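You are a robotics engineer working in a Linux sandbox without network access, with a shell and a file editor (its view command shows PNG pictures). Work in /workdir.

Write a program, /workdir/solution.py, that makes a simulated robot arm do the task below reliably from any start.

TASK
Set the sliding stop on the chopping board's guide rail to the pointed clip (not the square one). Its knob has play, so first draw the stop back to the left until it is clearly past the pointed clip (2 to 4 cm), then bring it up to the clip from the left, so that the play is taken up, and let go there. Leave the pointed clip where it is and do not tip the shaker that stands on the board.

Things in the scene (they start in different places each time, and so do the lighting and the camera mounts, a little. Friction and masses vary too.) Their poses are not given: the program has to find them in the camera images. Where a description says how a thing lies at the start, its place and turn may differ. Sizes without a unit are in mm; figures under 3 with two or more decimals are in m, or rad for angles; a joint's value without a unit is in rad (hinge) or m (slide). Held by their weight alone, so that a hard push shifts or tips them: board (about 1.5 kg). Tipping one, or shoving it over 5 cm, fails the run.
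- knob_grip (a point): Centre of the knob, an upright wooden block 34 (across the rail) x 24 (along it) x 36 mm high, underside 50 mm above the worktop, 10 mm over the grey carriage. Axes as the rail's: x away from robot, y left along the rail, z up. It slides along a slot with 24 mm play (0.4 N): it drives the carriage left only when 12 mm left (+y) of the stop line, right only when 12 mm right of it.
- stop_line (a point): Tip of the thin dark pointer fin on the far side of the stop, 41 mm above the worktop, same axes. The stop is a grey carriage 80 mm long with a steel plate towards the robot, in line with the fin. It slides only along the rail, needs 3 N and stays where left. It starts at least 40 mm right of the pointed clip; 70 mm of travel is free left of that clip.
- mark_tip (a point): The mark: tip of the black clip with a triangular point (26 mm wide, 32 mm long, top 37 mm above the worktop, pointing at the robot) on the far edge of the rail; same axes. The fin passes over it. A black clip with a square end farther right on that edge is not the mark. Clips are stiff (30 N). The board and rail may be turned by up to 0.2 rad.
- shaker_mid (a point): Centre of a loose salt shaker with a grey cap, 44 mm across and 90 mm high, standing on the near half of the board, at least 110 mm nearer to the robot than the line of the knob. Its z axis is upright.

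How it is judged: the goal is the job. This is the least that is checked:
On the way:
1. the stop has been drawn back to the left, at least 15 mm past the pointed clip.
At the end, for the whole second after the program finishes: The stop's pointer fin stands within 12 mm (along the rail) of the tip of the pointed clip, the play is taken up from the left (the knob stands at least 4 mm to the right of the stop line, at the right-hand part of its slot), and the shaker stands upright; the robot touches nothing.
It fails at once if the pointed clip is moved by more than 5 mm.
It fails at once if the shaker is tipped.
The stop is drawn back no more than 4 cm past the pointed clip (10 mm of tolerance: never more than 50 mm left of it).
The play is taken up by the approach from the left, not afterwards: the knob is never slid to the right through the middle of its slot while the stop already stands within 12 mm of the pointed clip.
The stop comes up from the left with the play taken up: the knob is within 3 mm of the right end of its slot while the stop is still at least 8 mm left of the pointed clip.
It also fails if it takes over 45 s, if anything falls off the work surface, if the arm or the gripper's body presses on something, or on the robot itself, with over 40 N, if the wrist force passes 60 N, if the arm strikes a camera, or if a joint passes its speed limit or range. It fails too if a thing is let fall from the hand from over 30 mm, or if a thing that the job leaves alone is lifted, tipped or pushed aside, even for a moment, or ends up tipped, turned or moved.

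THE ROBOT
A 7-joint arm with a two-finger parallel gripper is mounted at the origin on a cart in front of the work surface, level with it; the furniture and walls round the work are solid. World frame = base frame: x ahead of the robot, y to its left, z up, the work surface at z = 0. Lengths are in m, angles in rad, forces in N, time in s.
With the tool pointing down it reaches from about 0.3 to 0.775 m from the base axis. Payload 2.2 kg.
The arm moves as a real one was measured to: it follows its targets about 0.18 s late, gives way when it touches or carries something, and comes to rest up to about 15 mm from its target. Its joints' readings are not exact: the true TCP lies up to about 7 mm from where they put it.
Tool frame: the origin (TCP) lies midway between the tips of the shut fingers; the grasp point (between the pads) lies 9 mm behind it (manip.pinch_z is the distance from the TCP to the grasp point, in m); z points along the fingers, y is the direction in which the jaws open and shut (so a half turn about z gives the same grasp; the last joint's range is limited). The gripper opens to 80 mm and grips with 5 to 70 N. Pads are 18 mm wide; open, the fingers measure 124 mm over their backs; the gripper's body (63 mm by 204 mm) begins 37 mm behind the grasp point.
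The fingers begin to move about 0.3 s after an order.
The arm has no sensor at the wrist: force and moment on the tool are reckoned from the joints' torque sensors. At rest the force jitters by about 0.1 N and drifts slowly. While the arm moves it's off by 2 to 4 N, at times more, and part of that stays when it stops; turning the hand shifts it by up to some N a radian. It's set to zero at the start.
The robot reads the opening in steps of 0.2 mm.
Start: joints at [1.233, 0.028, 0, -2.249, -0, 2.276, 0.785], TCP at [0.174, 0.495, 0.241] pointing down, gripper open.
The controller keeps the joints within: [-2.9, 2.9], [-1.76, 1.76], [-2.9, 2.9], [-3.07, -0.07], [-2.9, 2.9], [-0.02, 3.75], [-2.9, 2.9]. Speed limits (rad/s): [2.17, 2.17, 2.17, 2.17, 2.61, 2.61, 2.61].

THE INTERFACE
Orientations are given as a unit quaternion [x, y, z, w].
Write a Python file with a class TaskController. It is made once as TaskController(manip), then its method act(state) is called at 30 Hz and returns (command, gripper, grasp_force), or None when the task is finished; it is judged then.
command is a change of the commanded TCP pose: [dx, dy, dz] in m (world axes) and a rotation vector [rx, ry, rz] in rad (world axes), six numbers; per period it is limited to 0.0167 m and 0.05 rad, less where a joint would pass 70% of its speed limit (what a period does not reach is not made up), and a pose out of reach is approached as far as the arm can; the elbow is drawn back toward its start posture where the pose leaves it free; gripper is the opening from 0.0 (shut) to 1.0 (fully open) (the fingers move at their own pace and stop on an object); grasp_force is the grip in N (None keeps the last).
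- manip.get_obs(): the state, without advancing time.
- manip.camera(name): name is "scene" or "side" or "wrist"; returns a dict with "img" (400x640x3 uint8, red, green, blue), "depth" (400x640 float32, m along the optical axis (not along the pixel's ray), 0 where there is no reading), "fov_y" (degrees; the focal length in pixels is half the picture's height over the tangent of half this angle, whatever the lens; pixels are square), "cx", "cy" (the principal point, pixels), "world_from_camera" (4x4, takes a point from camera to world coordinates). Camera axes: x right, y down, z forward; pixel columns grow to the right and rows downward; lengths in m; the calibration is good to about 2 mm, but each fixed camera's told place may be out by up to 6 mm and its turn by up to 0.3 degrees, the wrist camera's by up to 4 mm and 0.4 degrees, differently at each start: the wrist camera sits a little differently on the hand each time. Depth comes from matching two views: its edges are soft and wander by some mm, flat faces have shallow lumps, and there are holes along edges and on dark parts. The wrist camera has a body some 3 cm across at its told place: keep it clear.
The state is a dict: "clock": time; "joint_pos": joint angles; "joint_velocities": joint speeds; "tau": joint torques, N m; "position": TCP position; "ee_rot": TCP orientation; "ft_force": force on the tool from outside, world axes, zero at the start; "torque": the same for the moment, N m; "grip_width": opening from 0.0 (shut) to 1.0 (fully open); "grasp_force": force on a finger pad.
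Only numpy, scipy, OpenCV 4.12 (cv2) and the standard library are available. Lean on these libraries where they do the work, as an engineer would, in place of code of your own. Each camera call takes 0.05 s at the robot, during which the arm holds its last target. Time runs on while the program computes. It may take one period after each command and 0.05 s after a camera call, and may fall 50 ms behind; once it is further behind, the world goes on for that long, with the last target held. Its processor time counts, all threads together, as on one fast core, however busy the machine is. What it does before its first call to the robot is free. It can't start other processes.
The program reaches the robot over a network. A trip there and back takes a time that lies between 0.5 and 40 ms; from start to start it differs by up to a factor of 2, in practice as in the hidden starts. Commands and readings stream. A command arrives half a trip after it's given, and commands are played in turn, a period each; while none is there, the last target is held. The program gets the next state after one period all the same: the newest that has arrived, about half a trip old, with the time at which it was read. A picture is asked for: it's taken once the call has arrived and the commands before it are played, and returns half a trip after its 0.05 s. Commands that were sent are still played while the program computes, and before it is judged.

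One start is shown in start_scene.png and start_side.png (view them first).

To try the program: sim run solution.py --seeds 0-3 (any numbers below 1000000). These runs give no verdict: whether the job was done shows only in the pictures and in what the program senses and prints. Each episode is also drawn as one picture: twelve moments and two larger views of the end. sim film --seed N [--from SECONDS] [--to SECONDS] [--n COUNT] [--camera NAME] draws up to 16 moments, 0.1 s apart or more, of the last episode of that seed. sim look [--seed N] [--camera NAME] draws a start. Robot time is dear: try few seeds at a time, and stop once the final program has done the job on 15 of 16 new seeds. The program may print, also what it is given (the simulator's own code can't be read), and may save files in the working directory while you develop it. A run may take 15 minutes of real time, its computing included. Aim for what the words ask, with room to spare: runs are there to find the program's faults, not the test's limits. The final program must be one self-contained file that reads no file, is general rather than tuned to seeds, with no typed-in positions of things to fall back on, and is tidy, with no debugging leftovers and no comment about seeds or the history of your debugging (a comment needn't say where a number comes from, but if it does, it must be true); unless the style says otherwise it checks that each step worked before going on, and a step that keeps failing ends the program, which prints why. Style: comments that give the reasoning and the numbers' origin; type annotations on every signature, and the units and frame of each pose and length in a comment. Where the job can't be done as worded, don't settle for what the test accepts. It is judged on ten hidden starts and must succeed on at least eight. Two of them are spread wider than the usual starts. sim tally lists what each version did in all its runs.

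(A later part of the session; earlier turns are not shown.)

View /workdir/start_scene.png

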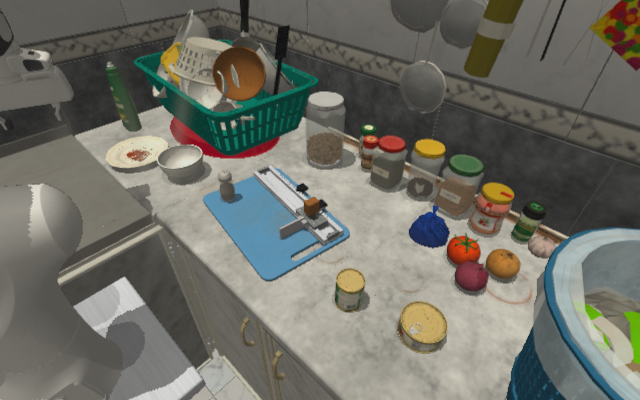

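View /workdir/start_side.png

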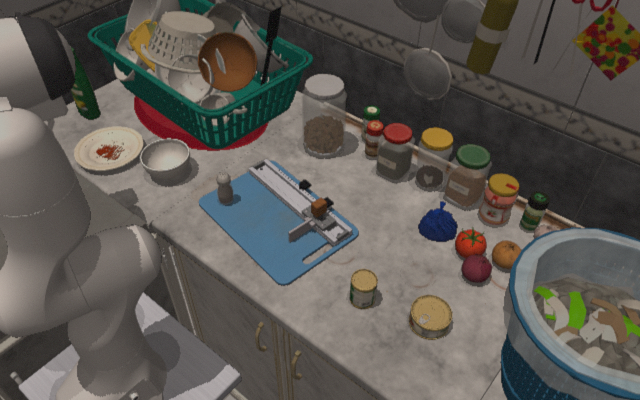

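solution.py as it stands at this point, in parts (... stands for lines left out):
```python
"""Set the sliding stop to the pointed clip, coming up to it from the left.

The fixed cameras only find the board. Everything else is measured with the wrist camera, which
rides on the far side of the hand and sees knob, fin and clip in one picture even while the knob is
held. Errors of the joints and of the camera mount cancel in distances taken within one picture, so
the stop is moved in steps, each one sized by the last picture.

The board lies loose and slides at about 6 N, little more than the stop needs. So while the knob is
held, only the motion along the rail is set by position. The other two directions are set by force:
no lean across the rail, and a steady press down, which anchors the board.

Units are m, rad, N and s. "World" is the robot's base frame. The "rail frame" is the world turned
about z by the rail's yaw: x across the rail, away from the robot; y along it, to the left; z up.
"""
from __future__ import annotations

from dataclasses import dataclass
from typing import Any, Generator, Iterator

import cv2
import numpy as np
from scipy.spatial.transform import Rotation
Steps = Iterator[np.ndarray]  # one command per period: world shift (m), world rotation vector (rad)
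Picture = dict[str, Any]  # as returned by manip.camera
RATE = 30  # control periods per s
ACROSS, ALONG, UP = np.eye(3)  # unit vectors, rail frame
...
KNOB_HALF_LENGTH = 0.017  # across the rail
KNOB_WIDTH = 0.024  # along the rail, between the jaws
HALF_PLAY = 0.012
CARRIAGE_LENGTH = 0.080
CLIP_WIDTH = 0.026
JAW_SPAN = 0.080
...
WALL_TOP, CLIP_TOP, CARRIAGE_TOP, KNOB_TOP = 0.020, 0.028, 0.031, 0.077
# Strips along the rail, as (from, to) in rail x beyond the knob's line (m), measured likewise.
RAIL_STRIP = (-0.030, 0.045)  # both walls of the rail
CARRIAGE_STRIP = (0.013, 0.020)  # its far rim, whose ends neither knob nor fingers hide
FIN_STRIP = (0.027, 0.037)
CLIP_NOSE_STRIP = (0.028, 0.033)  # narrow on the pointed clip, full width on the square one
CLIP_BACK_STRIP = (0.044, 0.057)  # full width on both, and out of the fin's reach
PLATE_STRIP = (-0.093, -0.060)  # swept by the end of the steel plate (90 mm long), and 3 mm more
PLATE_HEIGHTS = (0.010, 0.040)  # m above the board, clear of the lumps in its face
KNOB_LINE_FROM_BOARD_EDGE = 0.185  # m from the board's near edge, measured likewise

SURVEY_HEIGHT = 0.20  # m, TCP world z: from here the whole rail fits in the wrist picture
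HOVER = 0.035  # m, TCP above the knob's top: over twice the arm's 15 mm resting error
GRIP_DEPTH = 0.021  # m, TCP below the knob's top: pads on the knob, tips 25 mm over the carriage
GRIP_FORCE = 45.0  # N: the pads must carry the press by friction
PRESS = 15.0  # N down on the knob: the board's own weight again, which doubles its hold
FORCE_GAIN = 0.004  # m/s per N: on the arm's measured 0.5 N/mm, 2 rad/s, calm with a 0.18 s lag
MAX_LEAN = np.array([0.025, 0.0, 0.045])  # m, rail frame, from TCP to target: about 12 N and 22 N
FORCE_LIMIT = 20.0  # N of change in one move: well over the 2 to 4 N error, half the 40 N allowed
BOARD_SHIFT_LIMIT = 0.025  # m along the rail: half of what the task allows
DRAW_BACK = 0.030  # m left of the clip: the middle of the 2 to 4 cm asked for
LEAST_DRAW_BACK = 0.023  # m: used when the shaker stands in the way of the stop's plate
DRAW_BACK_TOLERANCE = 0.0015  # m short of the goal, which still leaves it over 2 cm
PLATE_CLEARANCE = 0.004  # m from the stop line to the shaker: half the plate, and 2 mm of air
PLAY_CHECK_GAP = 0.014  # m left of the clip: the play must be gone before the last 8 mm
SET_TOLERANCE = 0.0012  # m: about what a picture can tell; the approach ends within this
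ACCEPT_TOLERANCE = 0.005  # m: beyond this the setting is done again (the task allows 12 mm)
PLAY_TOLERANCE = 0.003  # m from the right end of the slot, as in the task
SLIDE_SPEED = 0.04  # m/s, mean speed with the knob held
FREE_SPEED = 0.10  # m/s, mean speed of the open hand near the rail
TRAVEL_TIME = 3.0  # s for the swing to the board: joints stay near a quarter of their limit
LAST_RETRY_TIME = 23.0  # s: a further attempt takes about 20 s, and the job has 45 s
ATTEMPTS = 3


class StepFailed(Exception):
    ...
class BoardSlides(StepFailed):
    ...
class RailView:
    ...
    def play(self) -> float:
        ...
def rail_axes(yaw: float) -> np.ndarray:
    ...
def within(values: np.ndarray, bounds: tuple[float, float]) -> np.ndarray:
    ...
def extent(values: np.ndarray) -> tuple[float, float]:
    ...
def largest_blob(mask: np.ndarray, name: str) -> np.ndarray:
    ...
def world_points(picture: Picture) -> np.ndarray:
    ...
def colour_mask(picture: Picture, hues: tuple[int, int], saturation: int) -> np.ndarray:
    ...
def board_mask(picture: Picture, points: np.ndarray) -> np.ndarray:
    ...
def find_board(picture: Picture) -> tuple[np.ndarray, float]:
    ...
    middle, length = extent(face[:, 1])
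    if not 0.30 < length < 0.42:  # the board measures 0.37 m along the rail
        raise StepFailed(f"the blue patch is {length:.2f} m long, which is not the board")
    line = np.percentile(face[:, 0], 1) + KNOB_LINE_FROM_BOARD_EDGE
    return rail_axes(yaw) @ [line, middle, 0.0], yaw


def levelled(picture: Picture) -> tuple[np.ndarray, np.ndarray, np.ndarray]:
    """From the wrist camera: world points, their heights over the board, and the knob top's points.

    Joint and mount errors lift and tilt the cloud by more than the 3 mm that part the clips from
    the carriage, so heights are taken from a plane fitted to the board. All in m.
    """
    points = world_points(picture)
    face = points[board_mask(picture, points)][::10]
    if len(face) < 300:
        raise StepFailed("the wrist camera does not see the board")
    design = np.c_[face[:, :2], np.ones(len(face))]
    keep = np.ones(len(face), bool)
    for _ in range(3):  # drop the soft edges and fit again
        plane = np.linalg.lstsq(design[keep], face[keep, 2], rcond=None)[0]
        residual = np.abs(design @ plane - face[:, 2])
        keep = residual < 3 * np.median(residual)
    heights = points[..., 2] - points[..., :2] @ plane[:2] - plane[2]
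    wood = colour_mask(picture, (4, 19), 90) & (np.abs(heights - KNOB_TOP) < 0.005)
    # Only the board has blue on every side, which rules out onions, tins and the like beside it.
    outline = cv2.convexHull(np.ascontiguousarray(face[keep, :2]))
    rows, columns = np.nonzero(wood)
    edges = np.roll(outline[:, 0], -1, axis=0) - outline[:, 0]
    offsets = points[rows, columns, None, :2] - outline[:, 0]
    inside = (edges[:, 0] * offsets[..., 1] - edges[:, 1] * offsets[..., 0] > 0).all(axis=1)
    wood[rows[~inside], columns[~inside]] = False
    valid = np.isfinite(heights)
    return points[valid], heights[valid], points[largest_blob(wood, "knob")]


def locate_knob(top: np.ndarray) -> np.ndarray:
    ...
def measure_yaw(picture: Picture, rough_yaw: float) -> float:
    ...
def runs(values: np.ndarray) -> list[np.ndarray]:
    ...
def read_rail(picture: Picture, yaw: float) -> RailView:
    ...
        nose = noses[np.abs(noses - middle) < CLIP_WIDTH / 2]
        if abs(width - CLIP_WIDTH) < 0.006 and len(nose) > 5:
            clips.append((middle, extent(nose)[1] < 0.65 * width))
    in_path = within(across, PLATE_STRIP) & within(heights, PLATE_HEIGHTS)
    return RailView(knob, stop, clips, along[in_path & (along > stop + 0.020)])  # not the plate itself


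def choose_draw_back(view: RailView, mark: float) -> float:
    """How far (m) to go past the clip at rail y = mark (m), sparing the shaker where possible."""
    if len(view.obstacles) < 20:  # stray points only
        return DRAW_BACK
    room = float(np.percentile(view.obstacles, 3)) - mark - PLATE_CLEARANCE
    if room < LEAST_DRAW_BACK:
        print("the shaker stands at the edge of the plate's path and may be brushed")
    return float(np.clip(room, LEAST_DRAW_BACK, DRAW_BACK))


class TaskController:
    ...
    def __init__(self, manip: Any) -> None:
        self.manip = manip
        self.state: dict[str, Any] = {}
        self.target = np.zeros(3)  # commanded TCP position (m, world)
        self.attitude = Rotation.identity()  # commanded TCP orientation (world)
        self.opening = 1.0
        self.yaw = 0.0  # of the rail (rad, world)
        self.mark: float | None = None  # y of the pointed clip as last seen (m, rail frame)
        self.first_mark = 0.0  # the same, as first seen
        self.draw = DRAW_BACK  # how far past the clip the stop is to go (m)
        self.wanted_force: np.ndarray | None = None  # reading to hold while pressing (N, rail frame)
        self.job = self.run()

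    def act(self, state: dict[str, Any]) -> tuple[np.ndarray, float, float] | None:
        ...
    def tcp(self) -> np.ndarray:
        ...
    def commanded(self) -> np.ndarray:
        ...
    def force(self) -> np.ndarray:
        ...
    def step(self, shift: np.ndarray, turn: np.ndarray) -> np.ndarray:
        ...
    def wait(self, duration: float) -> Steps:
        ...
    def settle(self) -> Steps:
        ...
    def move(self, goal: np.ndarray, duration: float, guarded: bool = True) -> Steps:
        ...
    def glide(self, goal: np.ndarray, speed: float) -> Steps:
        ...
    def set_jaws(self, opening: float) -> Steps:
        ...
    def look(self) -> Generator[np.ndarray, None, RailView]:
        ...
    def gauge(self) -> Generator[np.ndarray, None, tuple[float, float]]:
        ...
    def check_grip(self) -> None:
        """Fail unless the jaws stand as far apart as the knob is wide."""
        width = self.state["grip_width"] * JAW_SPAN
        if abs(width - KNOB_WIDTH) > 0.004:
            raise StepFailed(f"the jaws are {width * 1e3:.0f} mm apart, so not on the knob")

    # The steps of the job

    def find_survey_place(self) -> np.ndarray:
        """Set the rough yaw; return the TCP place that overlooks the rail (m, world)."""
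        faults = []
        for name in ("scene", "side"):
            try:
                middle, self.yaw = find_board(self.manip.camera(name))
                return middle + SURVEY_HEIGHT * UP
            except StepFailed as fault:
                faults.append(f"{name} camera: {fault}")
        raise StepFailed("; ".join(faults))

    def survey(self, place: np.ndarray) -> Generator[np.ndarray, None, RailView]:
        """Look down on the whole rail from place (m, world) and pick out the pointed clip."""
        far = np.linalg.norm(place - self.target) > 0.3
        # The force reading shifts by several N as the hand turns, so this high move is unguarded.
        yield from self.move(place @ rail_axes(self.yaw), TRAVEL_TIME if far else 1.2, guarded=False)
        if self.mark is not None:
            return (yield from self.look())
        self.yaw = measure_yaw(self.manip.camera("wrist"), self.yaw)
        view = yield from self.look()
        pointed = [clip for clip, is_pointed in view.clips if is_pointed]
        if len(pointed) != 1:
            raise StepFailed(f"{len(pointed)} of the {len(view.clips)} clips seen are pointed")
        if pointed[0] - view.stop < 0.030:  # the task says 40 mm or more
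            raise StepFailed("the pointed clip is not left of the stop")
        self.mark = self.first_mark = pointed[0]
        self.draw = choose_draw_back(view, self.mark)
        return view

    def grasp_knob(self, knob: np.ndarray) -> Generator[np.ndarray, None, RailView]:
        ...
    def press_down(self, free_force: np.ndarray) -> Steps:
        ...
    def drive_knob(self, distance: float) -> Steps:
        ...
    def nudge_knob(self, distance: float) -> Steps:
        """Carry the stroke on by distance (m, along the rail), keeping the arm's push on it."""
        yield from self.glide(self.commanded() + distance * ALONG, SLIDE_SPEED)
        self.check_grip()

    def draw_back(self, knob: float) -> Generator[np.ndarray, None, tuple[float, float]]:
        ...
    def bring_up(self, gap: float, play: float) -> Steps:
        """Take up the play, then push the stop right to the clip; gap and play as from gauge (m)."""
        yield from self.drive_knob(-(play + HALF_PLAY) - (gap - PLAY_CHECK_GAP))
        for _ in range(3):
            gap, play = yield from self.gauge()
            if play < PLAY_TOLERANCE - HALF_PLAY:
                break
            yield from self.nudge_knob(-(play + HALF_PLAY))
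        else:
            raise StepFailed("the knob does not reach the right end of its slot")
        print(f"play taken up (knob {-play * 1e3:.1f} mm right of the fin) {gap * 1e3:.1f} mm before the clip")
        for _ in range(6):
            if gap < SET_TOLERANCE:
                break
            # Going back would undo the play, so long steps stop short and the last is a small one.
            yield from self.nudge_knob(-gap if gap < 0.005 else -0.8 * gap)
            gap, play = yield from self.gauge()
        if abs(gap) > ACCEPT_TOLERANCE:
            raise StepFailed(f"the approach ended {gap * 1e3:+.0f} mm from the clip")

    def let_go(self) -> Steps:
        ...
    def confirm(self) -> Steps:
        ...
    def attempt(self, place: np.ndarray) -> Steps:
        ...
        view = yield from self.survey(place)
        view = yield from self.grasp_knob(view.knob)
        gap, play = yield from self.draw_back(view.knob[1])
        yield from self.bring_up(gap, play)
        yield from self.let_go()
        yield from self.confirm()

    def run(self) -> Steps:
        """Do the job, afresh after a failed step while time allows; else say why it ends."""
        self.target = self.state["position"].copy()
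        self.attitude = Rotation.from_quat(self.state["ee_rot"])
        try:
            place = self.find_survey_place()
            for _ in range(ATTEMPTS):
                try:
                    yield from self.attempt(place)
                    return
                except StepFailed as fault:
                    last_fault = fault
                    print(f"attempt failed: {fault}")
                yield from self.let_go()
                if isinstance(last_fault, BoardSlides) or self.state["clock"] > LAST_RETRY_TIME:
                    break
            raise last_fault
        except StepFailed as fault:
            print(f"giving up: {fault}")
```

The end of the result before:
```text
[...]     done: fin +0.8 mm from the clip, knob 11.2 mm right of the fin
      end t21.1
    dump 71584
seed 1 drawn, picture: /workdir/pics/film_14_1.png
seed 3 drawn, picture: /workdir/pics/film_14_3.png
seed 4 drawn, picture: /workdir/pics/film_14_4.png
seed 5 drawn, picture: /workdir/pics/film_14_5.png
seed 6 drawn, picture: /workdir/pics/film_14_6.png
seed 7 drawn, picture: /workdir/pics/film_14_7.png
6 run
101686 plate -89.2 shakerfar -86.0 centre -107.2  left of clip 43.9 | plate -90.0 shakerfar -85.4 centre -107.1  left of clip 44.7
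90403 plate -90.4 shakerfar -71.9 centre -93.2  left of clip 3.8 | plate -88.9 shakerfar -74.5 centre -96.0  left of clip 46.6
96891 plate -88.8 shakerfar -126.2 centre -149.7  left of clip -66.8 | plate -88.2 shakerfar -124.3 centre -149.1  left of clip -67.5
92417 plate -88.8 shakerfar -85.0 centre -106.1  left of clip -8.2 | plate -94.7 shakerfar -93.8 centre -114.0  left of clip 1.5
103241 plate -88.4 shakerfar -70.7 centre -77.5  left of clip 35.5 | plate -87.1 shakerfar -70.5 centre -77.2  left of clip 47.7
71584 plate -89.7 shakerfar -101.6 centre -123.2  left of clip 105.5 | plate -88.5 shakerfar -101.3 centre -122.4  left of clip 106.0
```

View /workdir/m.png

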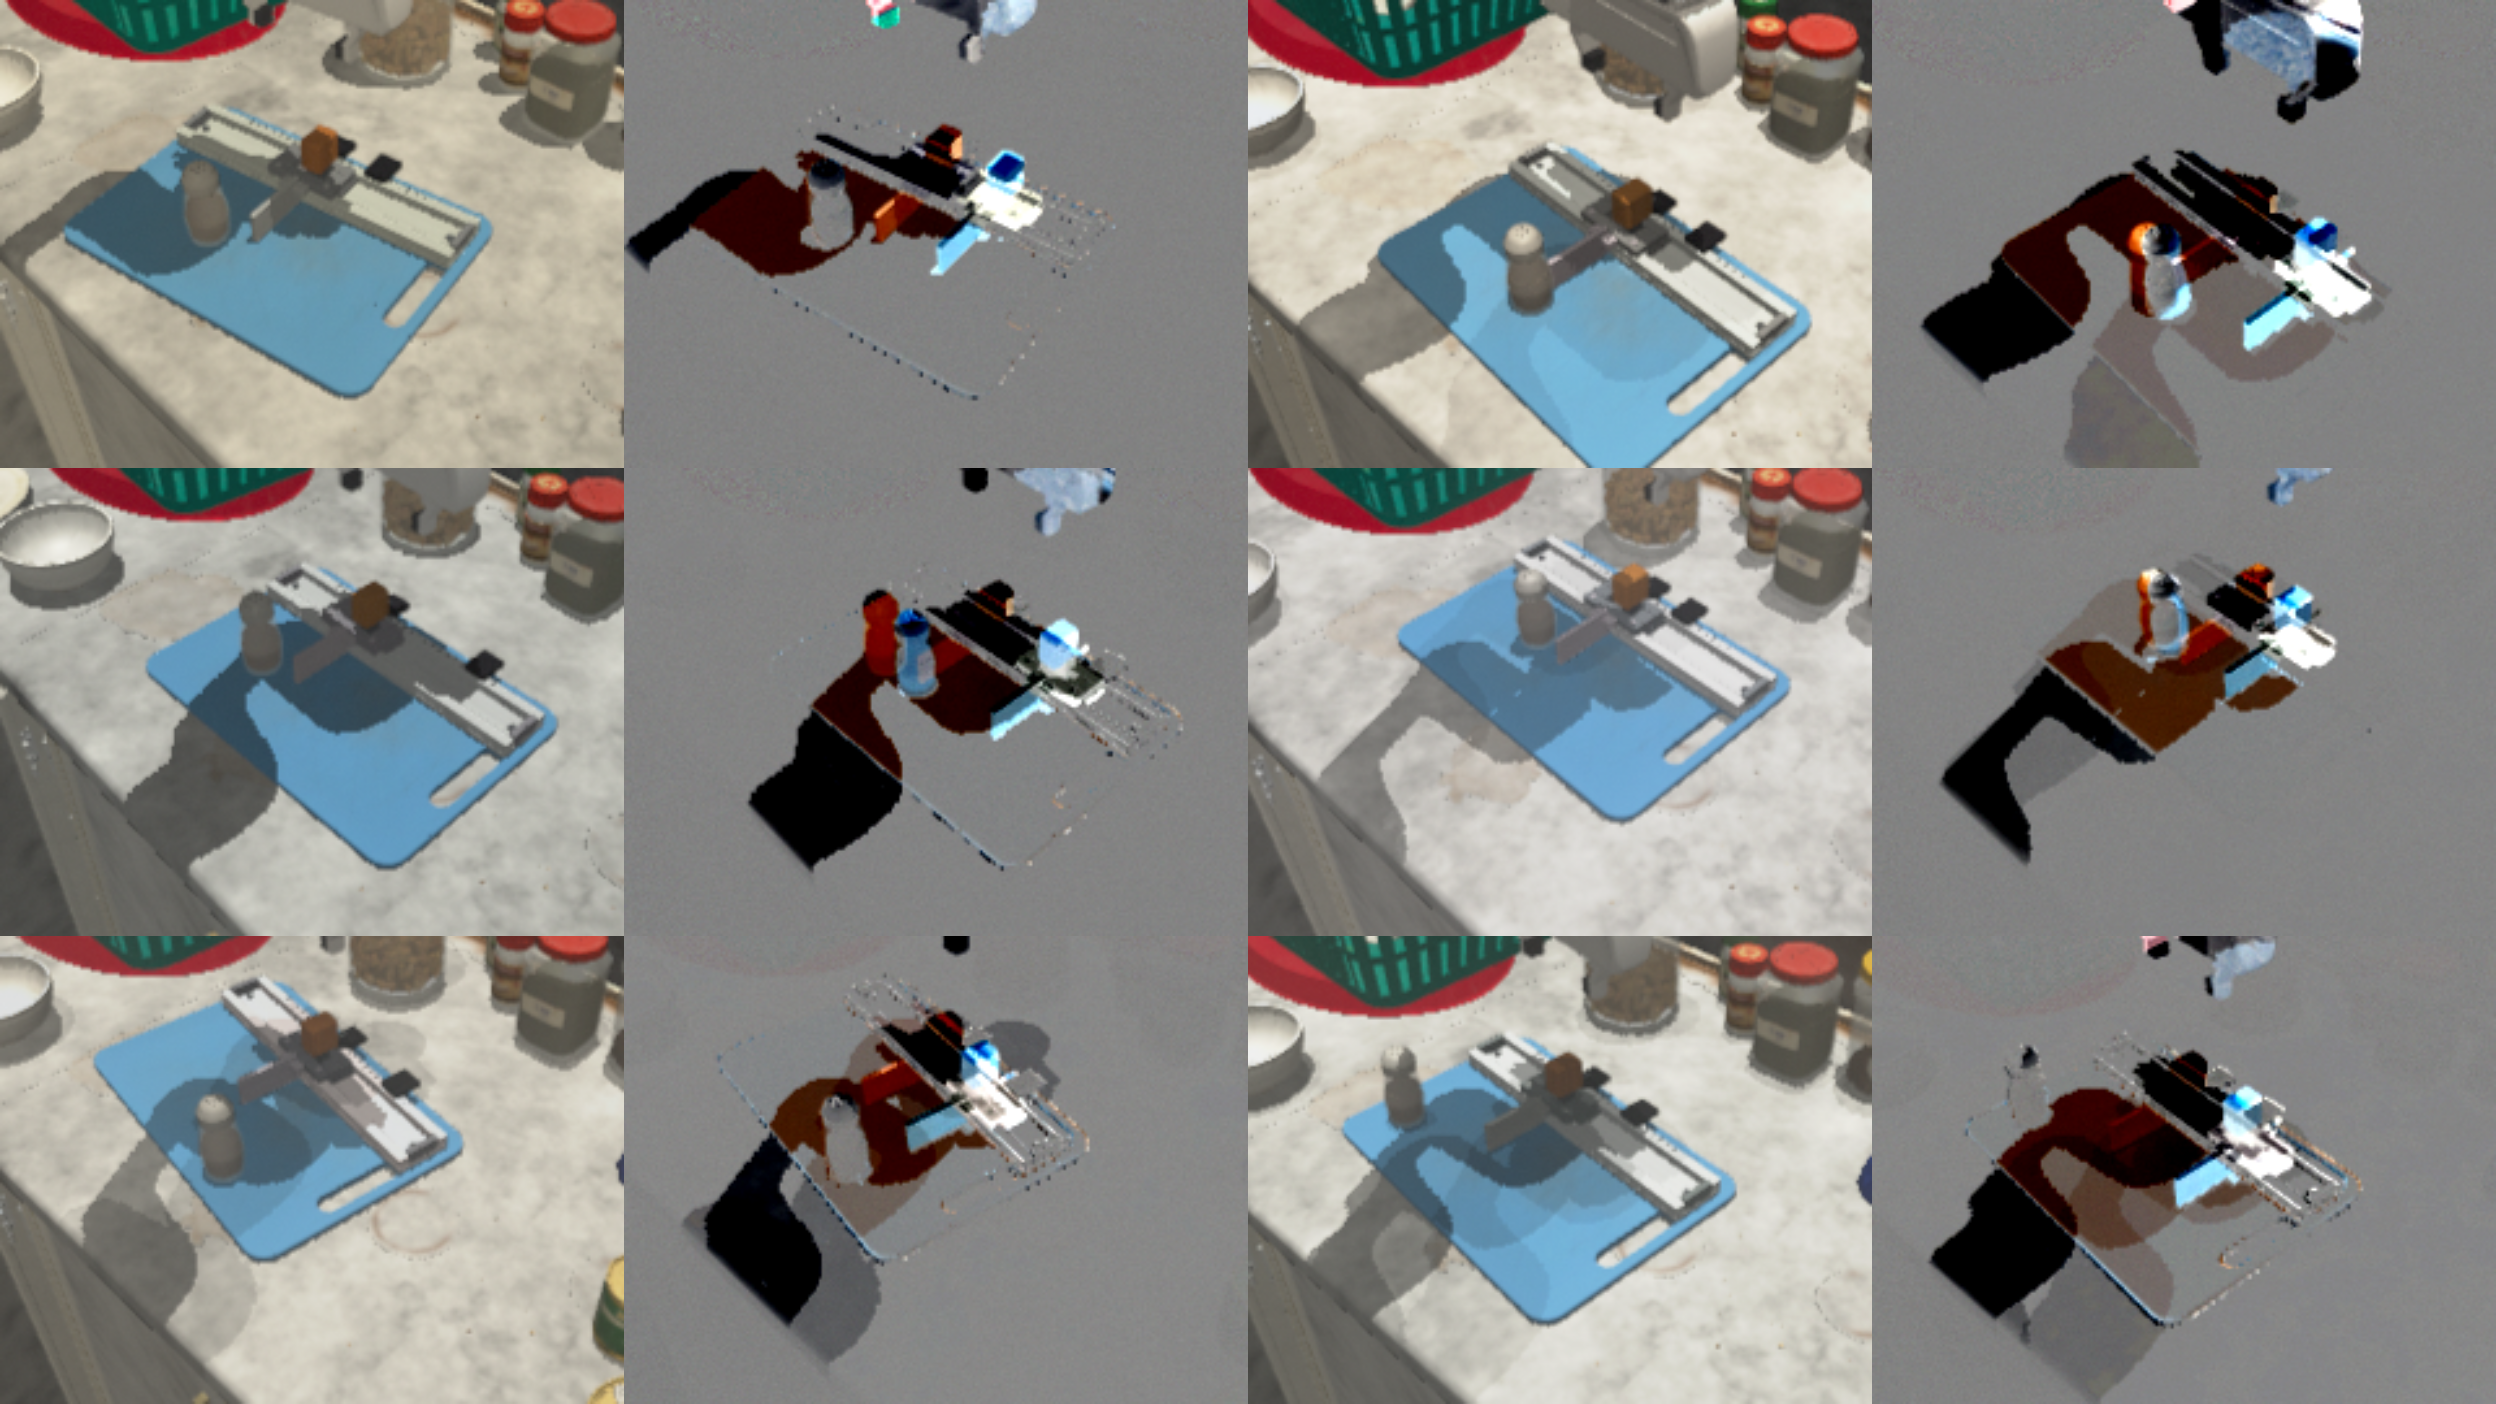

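```bash
cd /workdir; sim film --seed 3 --from 11.5 --to 15 --n 12; sim film --seed 5 --from 11 --to 18.5 --n 16; python3 - <<'E'
import sys,pickle;sys.path.insert(0,'/workdir')
from solution import *
o=[]
for n in (90403,92417,103241):
  S,L=pickle.load(open(f'dev/r_{n}.pkl','rb'))
  W=[c['img'][...,::-1] for nm,c,st,y in S if nm=='wrist']
  o.append(np.hstack([W[1],W[-2],W[-1]]))
cv2.imwrite('m.png',np.vstack(o))
E
```

View /workdir/m.png

```text
picture: /workdir/pics/part_0_3.png
picture: /workdir/pics/part_1_5.png
```

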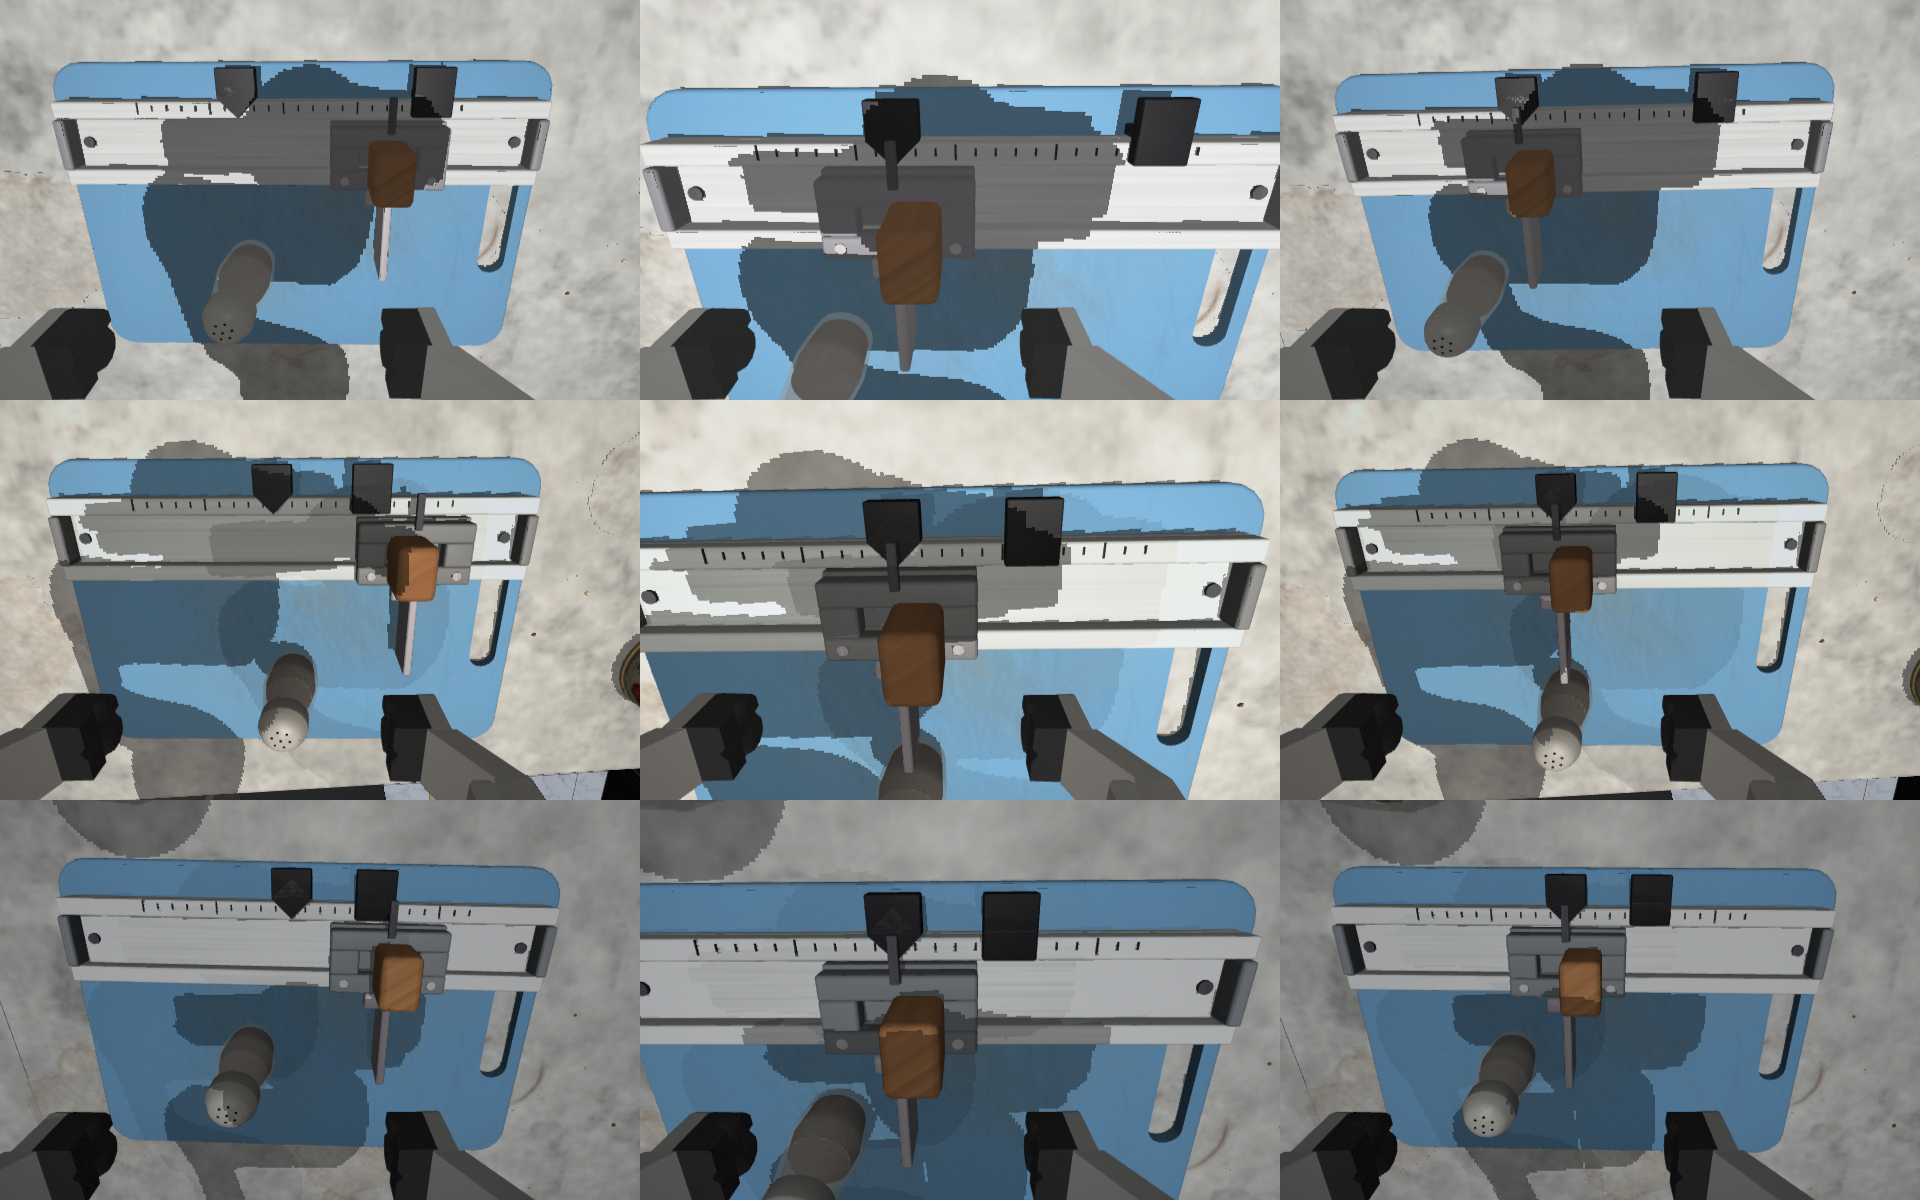

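View /workdir/pics/part_0_3.png

View /workdir/pics/film_14_4.png

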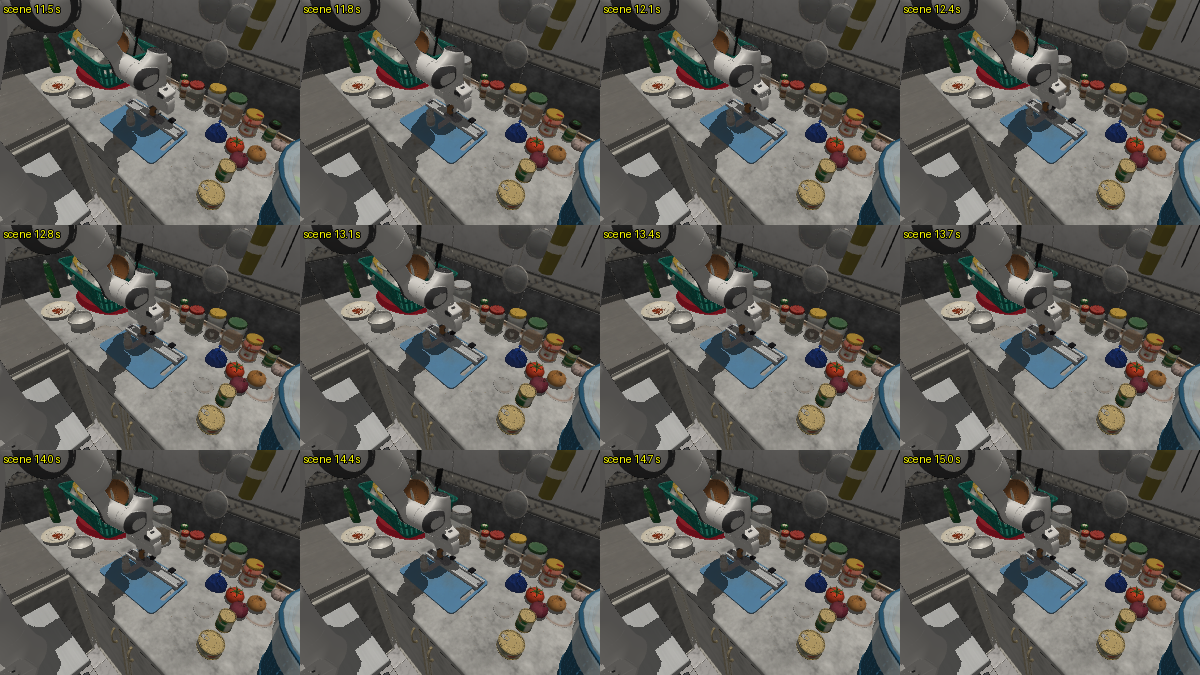

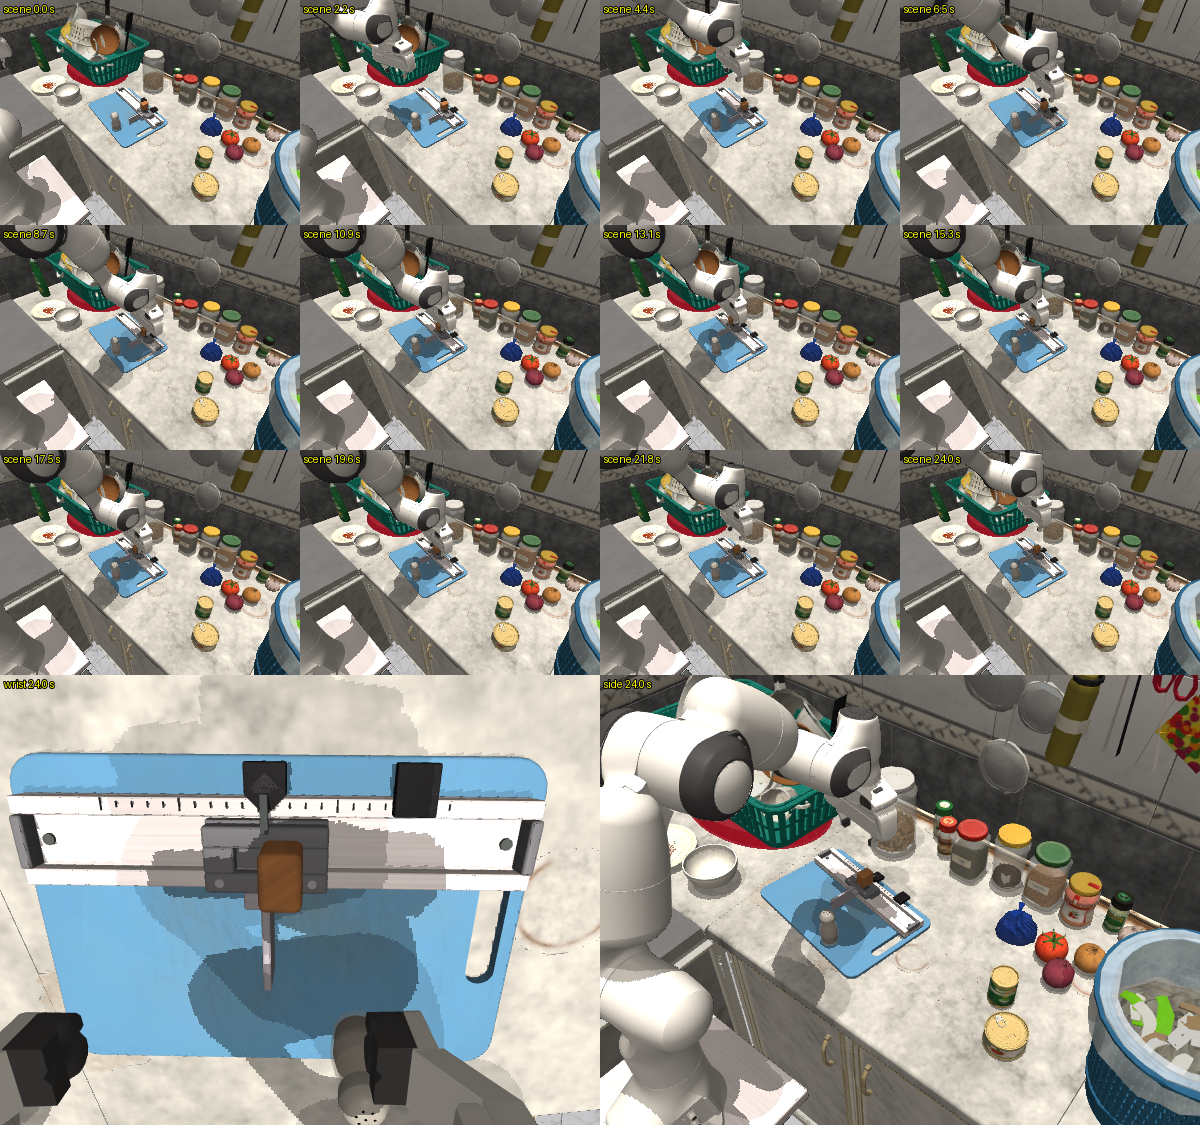

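```bash
cd /workdir; cat > dev/clr.py <<'E'
import sys,pickle;sys.path.insert(0,'/workdir')
from solution import *
o=[]
for n in sys.argv[1:]:
  S,L=pickle.load(open(f'dev/r_{n}.pkl','rb'))
  P=world_points(S[0][1]).reshape(-1,3);P=P[(P[:,2]>.115)&(P[:,0]>.45)&(P[:,0]<1)&(abs(P[:,1])<.7)&(P[:,2]<.5)]
  best=[(9,),(9,),(9,)]
  for st,_ in L[::5]:
    Q=(P-st['position'])@Rotation.from_quat(st['ee_rot']).as_matrix()
    box=np.linalg.norm(np.maximum(abs(Q-[0,0,-.085])-[.032,.102,.04],0),axis=1)
    cam=np.linalg.norm(Q-[.077,.022,-.092],axis=1)-.02
    wr=np.hypot(np.maximum(np.hypot(Q[:,0],Q[:,1])-.07,0),np.maximum(Q[:,2]+.12,0))
    for i,d in enumerate((box,cam,wr)):
      j=np.argpartition(d,8)[8];best[i]=min(best[i],(round(d[j]*1e3)/1e3,round(st['clock'],1),tuple(P[j].round(2).tolist())))
  print(n,[ (b[0],b[1],np.round(b[2],2).tolist()) for b in best])
  sc=[c['img'] for nm,c,_,_ in S if nm=='scene']
  if n in('90403','92417','103241'): o.append(np.hstack([cv2.resize(x[160:260,210:320,::-1],None,fx=3,fy=3,interpolation=cv2.INTER_CUBIC) for x in sc[:5]+sc[-1:]]))
if o:cv2.imwrite('m.png',np.vstack(o))
E
python3 dev/clr.py 85515 101686 90403 96891 92417 103241 71584
```

View /workdir/m.png

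```text
85515 [(0.091, 15.2, [0.75, 0.13, 0.13]), (0.101, 14.9, [0.8, -0.05, 0.13]), (0.119, 15.2, [0.75, 0.12, 0.18])]
101686 [(0.069, 13.8, [0.56, 0.27, 0.21]), (0.098, 1.9, [0.52, 0.3, 0.21]), (0.104, 13.8, [0.56, 0.27, 0.21])]
90403 [(0.083, 14.6, [0.64, 0.26, 0.2]), (0.078, 14.6, [0.74, 0.12, 0.14]), (0.095, 14.4, [0.74, 0.13, 0.17])]
96891 [(0.039, 13.8, [0.6, 0.27, 0.2]), (0.052, 13.8, [0.74, 0.13, 0.17]), (0.063, 13.6, [0.74, 0.15, 0.18])]
92417 [(0.118, 2.2, [0.52, 0.29, 0.2]), (0.111, 1.7, [0.52, 0.29, 0.21]), (0.142, 13.9, [0.74, 0.13, 0.16])]
103241 [(0.06, 14.0, [0.74, 0.16, 0.14]), (0.053, 13.1, [0.77, 0.11, 0.16]), (0.054, 12.9, [0.74, 0.15, 0.17])]
71584 [(0.054, 13.7, [0.62, 0.26, 0.2]), (0.074, 13.7, [0.75, 0.13, 0.16]), (0.085, 14.0, [0.74, 0.13, 0.18])]
```

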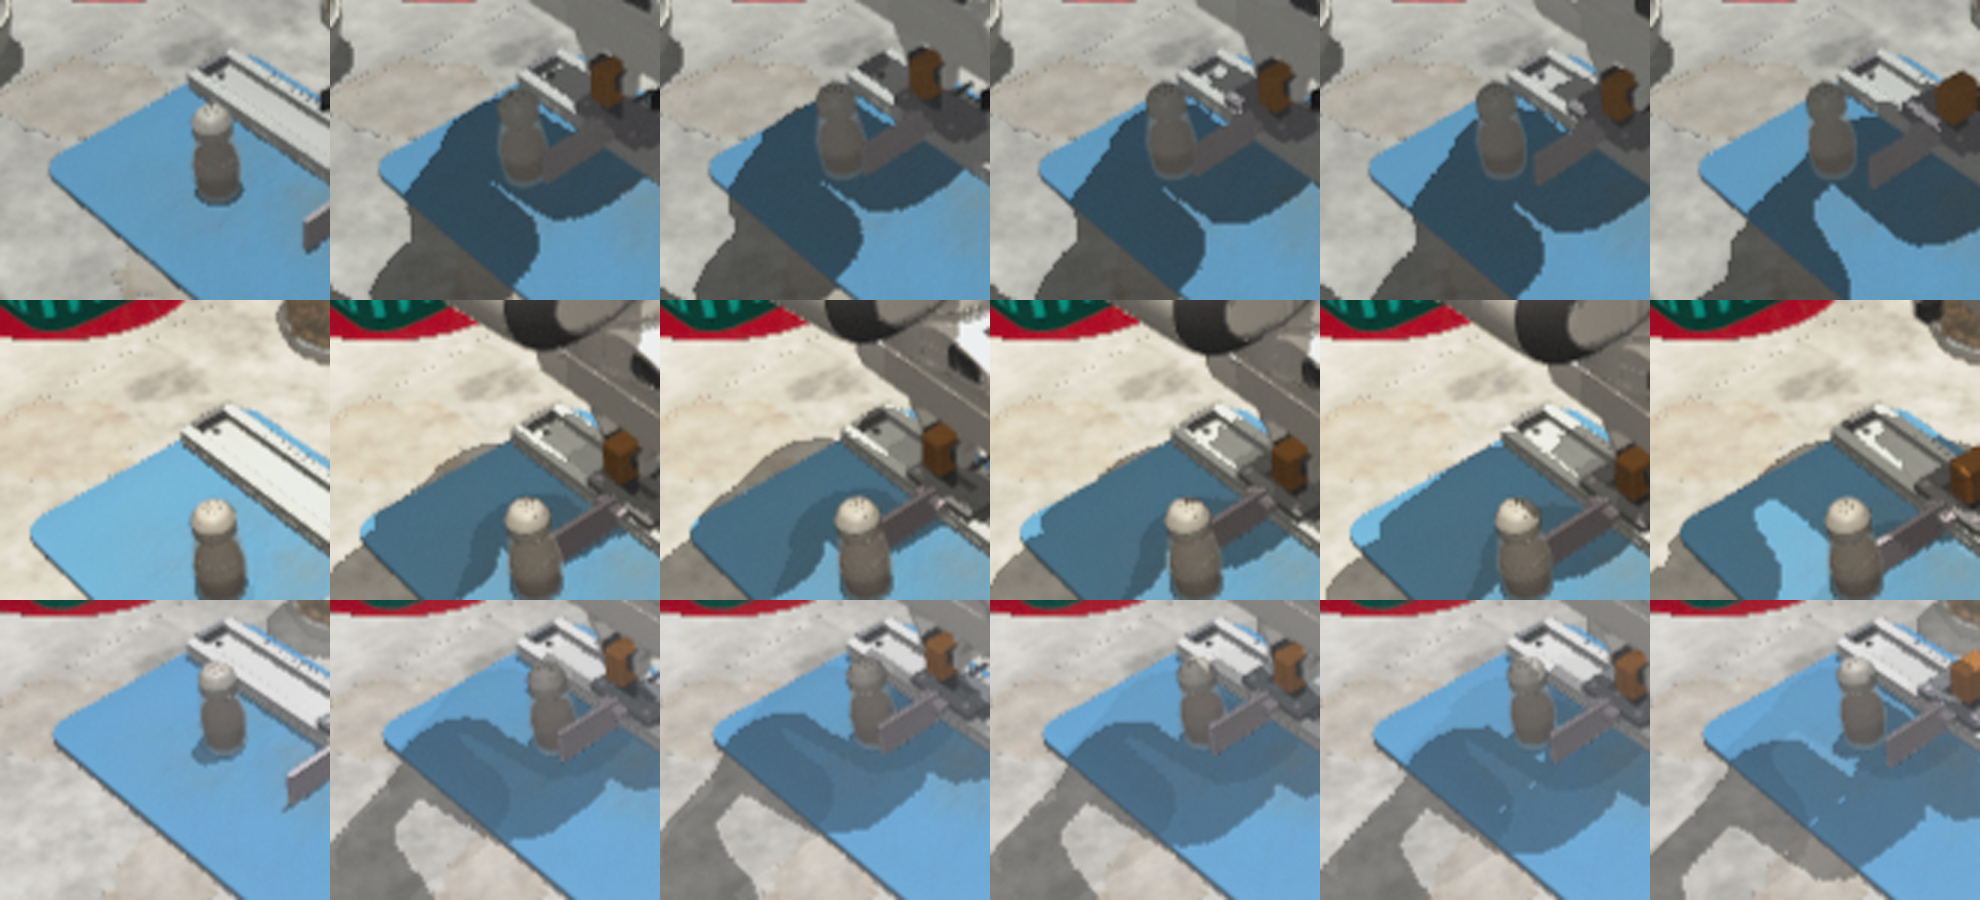

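```bash
cd /workdir; python3 - <<'E'
s=open('solution.py').read()
def rep(a,b):
    global s
    assert s.count(a)==1,a
    s=s.replace(a,b)
rep('''which anchors the board.
''','''which anchors the board.

The shaker can stand in the path of the stop's steel plate. The stop is then drawn back less. If even
that does not clear it, contact cannot be avoided: the plate meets the shaker low down and, moving
slowly, slides it aside upright. The program says so when this happens.
''')
rep("The fixed cameras only find the board. Everything else","The fixed cameras only find board and shaker. The rest")
rep("PLATE_STRIP = (-0.093, -0.060)","PLATE_STRIP = (-0.093, -0.045)")
rep('''FREE_SPEED =''','''SHAKER_SPEED = 0.025  # m/s, the same when the plate will meet the shaker
FREE_SPEED =''')
a=s.index('def choose_draw_back');b=s.index('class TaskController')
s=s[:a]+'''def plate_room(view: RailView, mark: float) -> float:
    """How far (m) the stop can pass the clip at rail y = mark (m) before its plate meets a thing."""
    if len(view.obstacles) < 20:  # stray points only
        return np.inf
    return float(np.percentile(view.obstacles, 3)) - mark - PLATE_CLEARANCE


'''+s[b:]
rep('''def levelled(''','''def find_shaker(picture: Picture, middle: np.ndarray, yaw: float) -> np.ndarray | None:
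    """From a fixed camera: the standing shaker's cap (m, rail frame, from middle), or None.

    middle (m, world) and yaw (rad) are as find_board gives them.
    """
    points = (world_points(picture).reshape(-1, 3) - middle) @ rail_axes(yaw)
    # Standing, it reaches 0.10 m; lying, 0.055 m. Nothing else is so high between rail and edge.
    cap = points[within(points[:, 0], (-KNOB_LINE_FROM_BOARD_EDGE, -0.045))
                 & (np.abs(points[:, 1]) < 0.18) & within(points[:, 2], (0.075, 0.110))]
    return np.median(cap, axis=0) if len(cap) > 30 else None


def levelled(''')
rep('''        self.draw = choose_draw_back(view, self.mark)
''','''        room = plate_room(view, self.mark)
        self.draw = float(np.clip(room, LEAST_DRAW_BACK, DRAW_BACK))
        if room < LEAST_DRAW_BACK:
            print("the shaker stands in the path of the stop's plate, which may have to slide it")
            self.slide_speed = SHAKER_SPEED
''')
rep('''        self.wanted_force: np''','''        self.slide_speed = SLIDE_SPEED
        self.wanted_force: np''')
rep("distance * ALONG, SLIDE_SPEED)","distance * ALONG, self.slide_speed)")
a=s.index('    def find_survey_place');b=s.index('    def survey(')
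s=s[:a]+'''    def find_work(self) -> tuple[str, np.ndarray, np.ndarray | None]:
        """Set the rough yaw; return the camera used, and its find_board and find_shaker places."""
        faults = []
        for name in ("scene", "side"):
            picture = self.manip.camera(name)
            try:
                middle, self.yaw = find_board(picture)
                return name, middle, find_shaker(picture, middle, self.yaw)
            except StepFailed as fault:
                faults.append(f"{name} camera: {fault}")
        raise StepFailed("; ".join(faults))

'''+s[b:]
a=s.index('    def run(self)')
s=s[:a]+'''    def set_stop(self, place: np.ndarray) -> Steps:
        """Make attempts from place (m, world), afresh after a failed step while time allows."""
        for _ in range(ATTEMPTS):
            try:
                yield from self.attempt(place)
                return
            except StepFailed as fault:
                last_fault = fault
                print(f"attempt failed: {fault}")
            yield from self.let_go()
            if isinstance(last_fault, BoardSlides) or self.state["clock"] > LAST_RETRY_TIME:
                break
        raise last_fault

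    def check_surroundings(self, camera: str, middle: np.ndarray, shaker: np.ndarray | None) -> None:
        """Compare shaker and board with their places at the start, as find_work gave them."""
        picture = self.manip.camera(camera)
        shaker_now = find_shaker(picture, middle, self.yaw)
        if shaker_now is None:
            raise StepFailed("the shaker is not seen standing")
        moved = "" if shaker is None else f", moved {np.linalg.norm((shaker_now - shaker)[:2]) * 1e3:.0f} mm"
        print(f"the shaker stands{moved}")
        print(f"the board has moved {np.linalg.norm(find_board(picture)[0] - middle) * 1e3:.0f} mm")

    def run(self) -> Steps:
        """Do the job, or say why it cannot be done."""
        self.target = self.state["position"].copy()
        self.attitude = Rotation.from_quat(self.state["ee_rot"])
        try:
            camera, middle, shaker = self.find_work()
            yield from self.set_stop(middle + SURVEY_HEIGHT * UP)
            self.check_surroundings(camera, middle, shaker)
        except StepFailed as fault:
            print(f"giving up: {fault}")
'''
rep('''        moved = "" if shaker is None else f", moved {np.linalg.norm((shaker_now - shaker)[:2]) * 1e3:.0f} mm"
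        print(f"the shaker stands{moved}")
''','''        print("the shaker stands")
        if shaker is not None:
            print(f"the shaker has moved {np.linalg.norm((shaker_now - shaker)[:2]) * 1e3:.0f} mm")
''')
rep('''        print(f"play taken up (knob {-play * 1e3:.1f} mm right of the fin) {gap * 1e3:.1f} mm before the clip")
''','''        print(f"play taken up {gap * 1e3:.1f} mm before the clip, knob at {play * 1e3:.1f} mm")
''')
open('solution.py','w').write(s)
E
python3 - <<'E'
import sys,pickle;sys.path.insert(0,'/workdir')
from solution import *
for n in "85515 101686 90403 96891 92417 103241 71584".split():
  S,L=pickle.load(open(f'dev/r_{n}.pkl','rb'))
  sc=[c for nm,c,_,_ in S if nm=='scene'];m,y=find_board(sc[0])
  a=find_shaker(sc[0],m,y);b=find_shaker(sc[-2],m,S[-1][3])
  W=[(c,y) for nm,c,st,y in S if nm=='wrist'];v=read_rail(*W[1])
  print(n,(a*1e3).round(),((b-a)*1e3).round(),((find_board(sc[-2])[0]-m)*1e3).round(1),plate_room(v,[c for c,p in v.clips if p][0]),len(v.obstacles))
E
awk 'length>105' solution.py; sim run solution.py --seeds 100-105
```

```text
85515 [-115.   56.   91.] [-2.  0.  0.] [-0.9  0.6  0. ] 0.014623370182948871 383
101686 [-111.   40.   90.] [-1. -1. -1.] [ 0.3 -0.2  0. ] 0.025650164685659196 779
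90403 [-102.   39.   86.] [-1. 41. -0.] [-0.7 -1.7  0. ] -0.02068154468031326 1022
96891 [-153.  -67.   88.] [-2.  2.  2.] [-0.8  0.6  0. ] inf 0
92417 [-111.   -1.   92.] [-8. 11. -2.] [-0.5 -0.1  0. ] -0.027750920280293183 754
103241 [-85.  38.  89.] [ 0. 11.  1.] [0.5 0.5 0. ] 0.010757309073842525 1134
71584 [-123.  131.   88.] [-1.  1. -3.] [-1.1  0.6  0. ] inf 0
seed 100: ran (21.0 s)
  peaks (forces smoothed over 0.04 s; joint_speed as a share of its limit): {'wrist_N': 20.58, 'joint_speed': 0.2}
  printed:
    drawn back 30.3 mm past the clip
    play taken up 27.1 mm before the clip, knob at -11.8 mm
    done: fin +0.7 mm from the clip, knob 11.4 mm right of the fin
    the shaker stands
    the shaker has moved 2 mm
    the board has moved 1 mm
seed 101: ran (21.24 s)
  peaks (forces smoothed over 0.04 s; joint_speed as a share of its limit): {'wrist_N': 19.47, 'joint_speed': 0.17}
  printed:
    drawn back 30.6 mm past the clip
    play taken up 25.5 mm before the clip, knob at -11.6 mm
    done: fin +0.4 mm from the clip, knob 11.4 mm right of the fin
    the shaker stands
    the shaker has moved 2 mm
    the board has moved 1 mm
seed 102: ran (25.14 s)
  peaks (forces smoothed over 0.04 s; joint_speed as a share of its limit): {'wrist_N': 21.48, 'joint_speed': 0.21}
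  printed:
    attempt failed: 0 of the 1 clips seen are pointed
    drawn back 30.3 mm past the clip
    play taken up 25.2 mm before the clip, knob at -11.7 mm
    done: fin +0.4 mm from the clip, knob 11.3 mm right of the fin
    the shaker stands
    the shaker has moved 0 mm
    the board has moved 0 mm
seed 103: ran (23.72 s)
  peaks (forces smoothed over 0.04 s; joint_speed as a share of its limit): {'wrist_N': 16.57, 'joint_speed': 0.21}
  printed:
    drawn back 30.6 mm past the clip
    play taken up 24.7 mm before the clip, knob at -11.7 mm
    done: fin +0.5 mm from the clip, knob 11.5 mm right of the fin
    the shaker stands
    the shaker has moved 1 mm
    the board has moved 1 mm
seed 104: ran (22.76 s)
  peaks (forces smoothed over 0.04 s; joint_speed as a share of its limit): {'wrist_N': 19.55, 'joint_speed': 0.19}
  printed:
    drawn back 30.3 mm past the clip
    play taken up 28.0 mm before the clip, knob at -11.6 mm
    done: fin +0.0 mm from the clip, knob 11.4 mm right of the fin
    the shaker stands
    the shaker has moved 1 mm
    the board has moved 1 mm
seed 105: ran (22.97 s)
  peaks (forces smoothed over 0.04 s; joint_speed as a share of its limit): {'wrist_N': 21.5, 'joint_speed': 0.18}
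  printed:
    drawn back 29.7 mm past the clip
    play taken up 26.2 mm before the clip, knob at -11.6 mm
    done: fin +1.4 mm from the clip, knob 12.0 mm right of the fin
    the shaker stands
    the shaker has moved 3 mm
    the board has moved 1 mm
seed 100 drawn, picture: /workdir/pics/film_20_100.png
seed 101 drawn, picture: /workdir/pics/film_20_101.png
seed 102 drawn, picture: /workdir/pics/film_20_102.png
seed 103 drawn, picture: /workdir/pics/film_20_103.png
seed 104 drawn, picture: /workdir/pics/film_20_104.png
seed 105 drawn, picture: /workdir/pics/film_20_105.png
6 run
```

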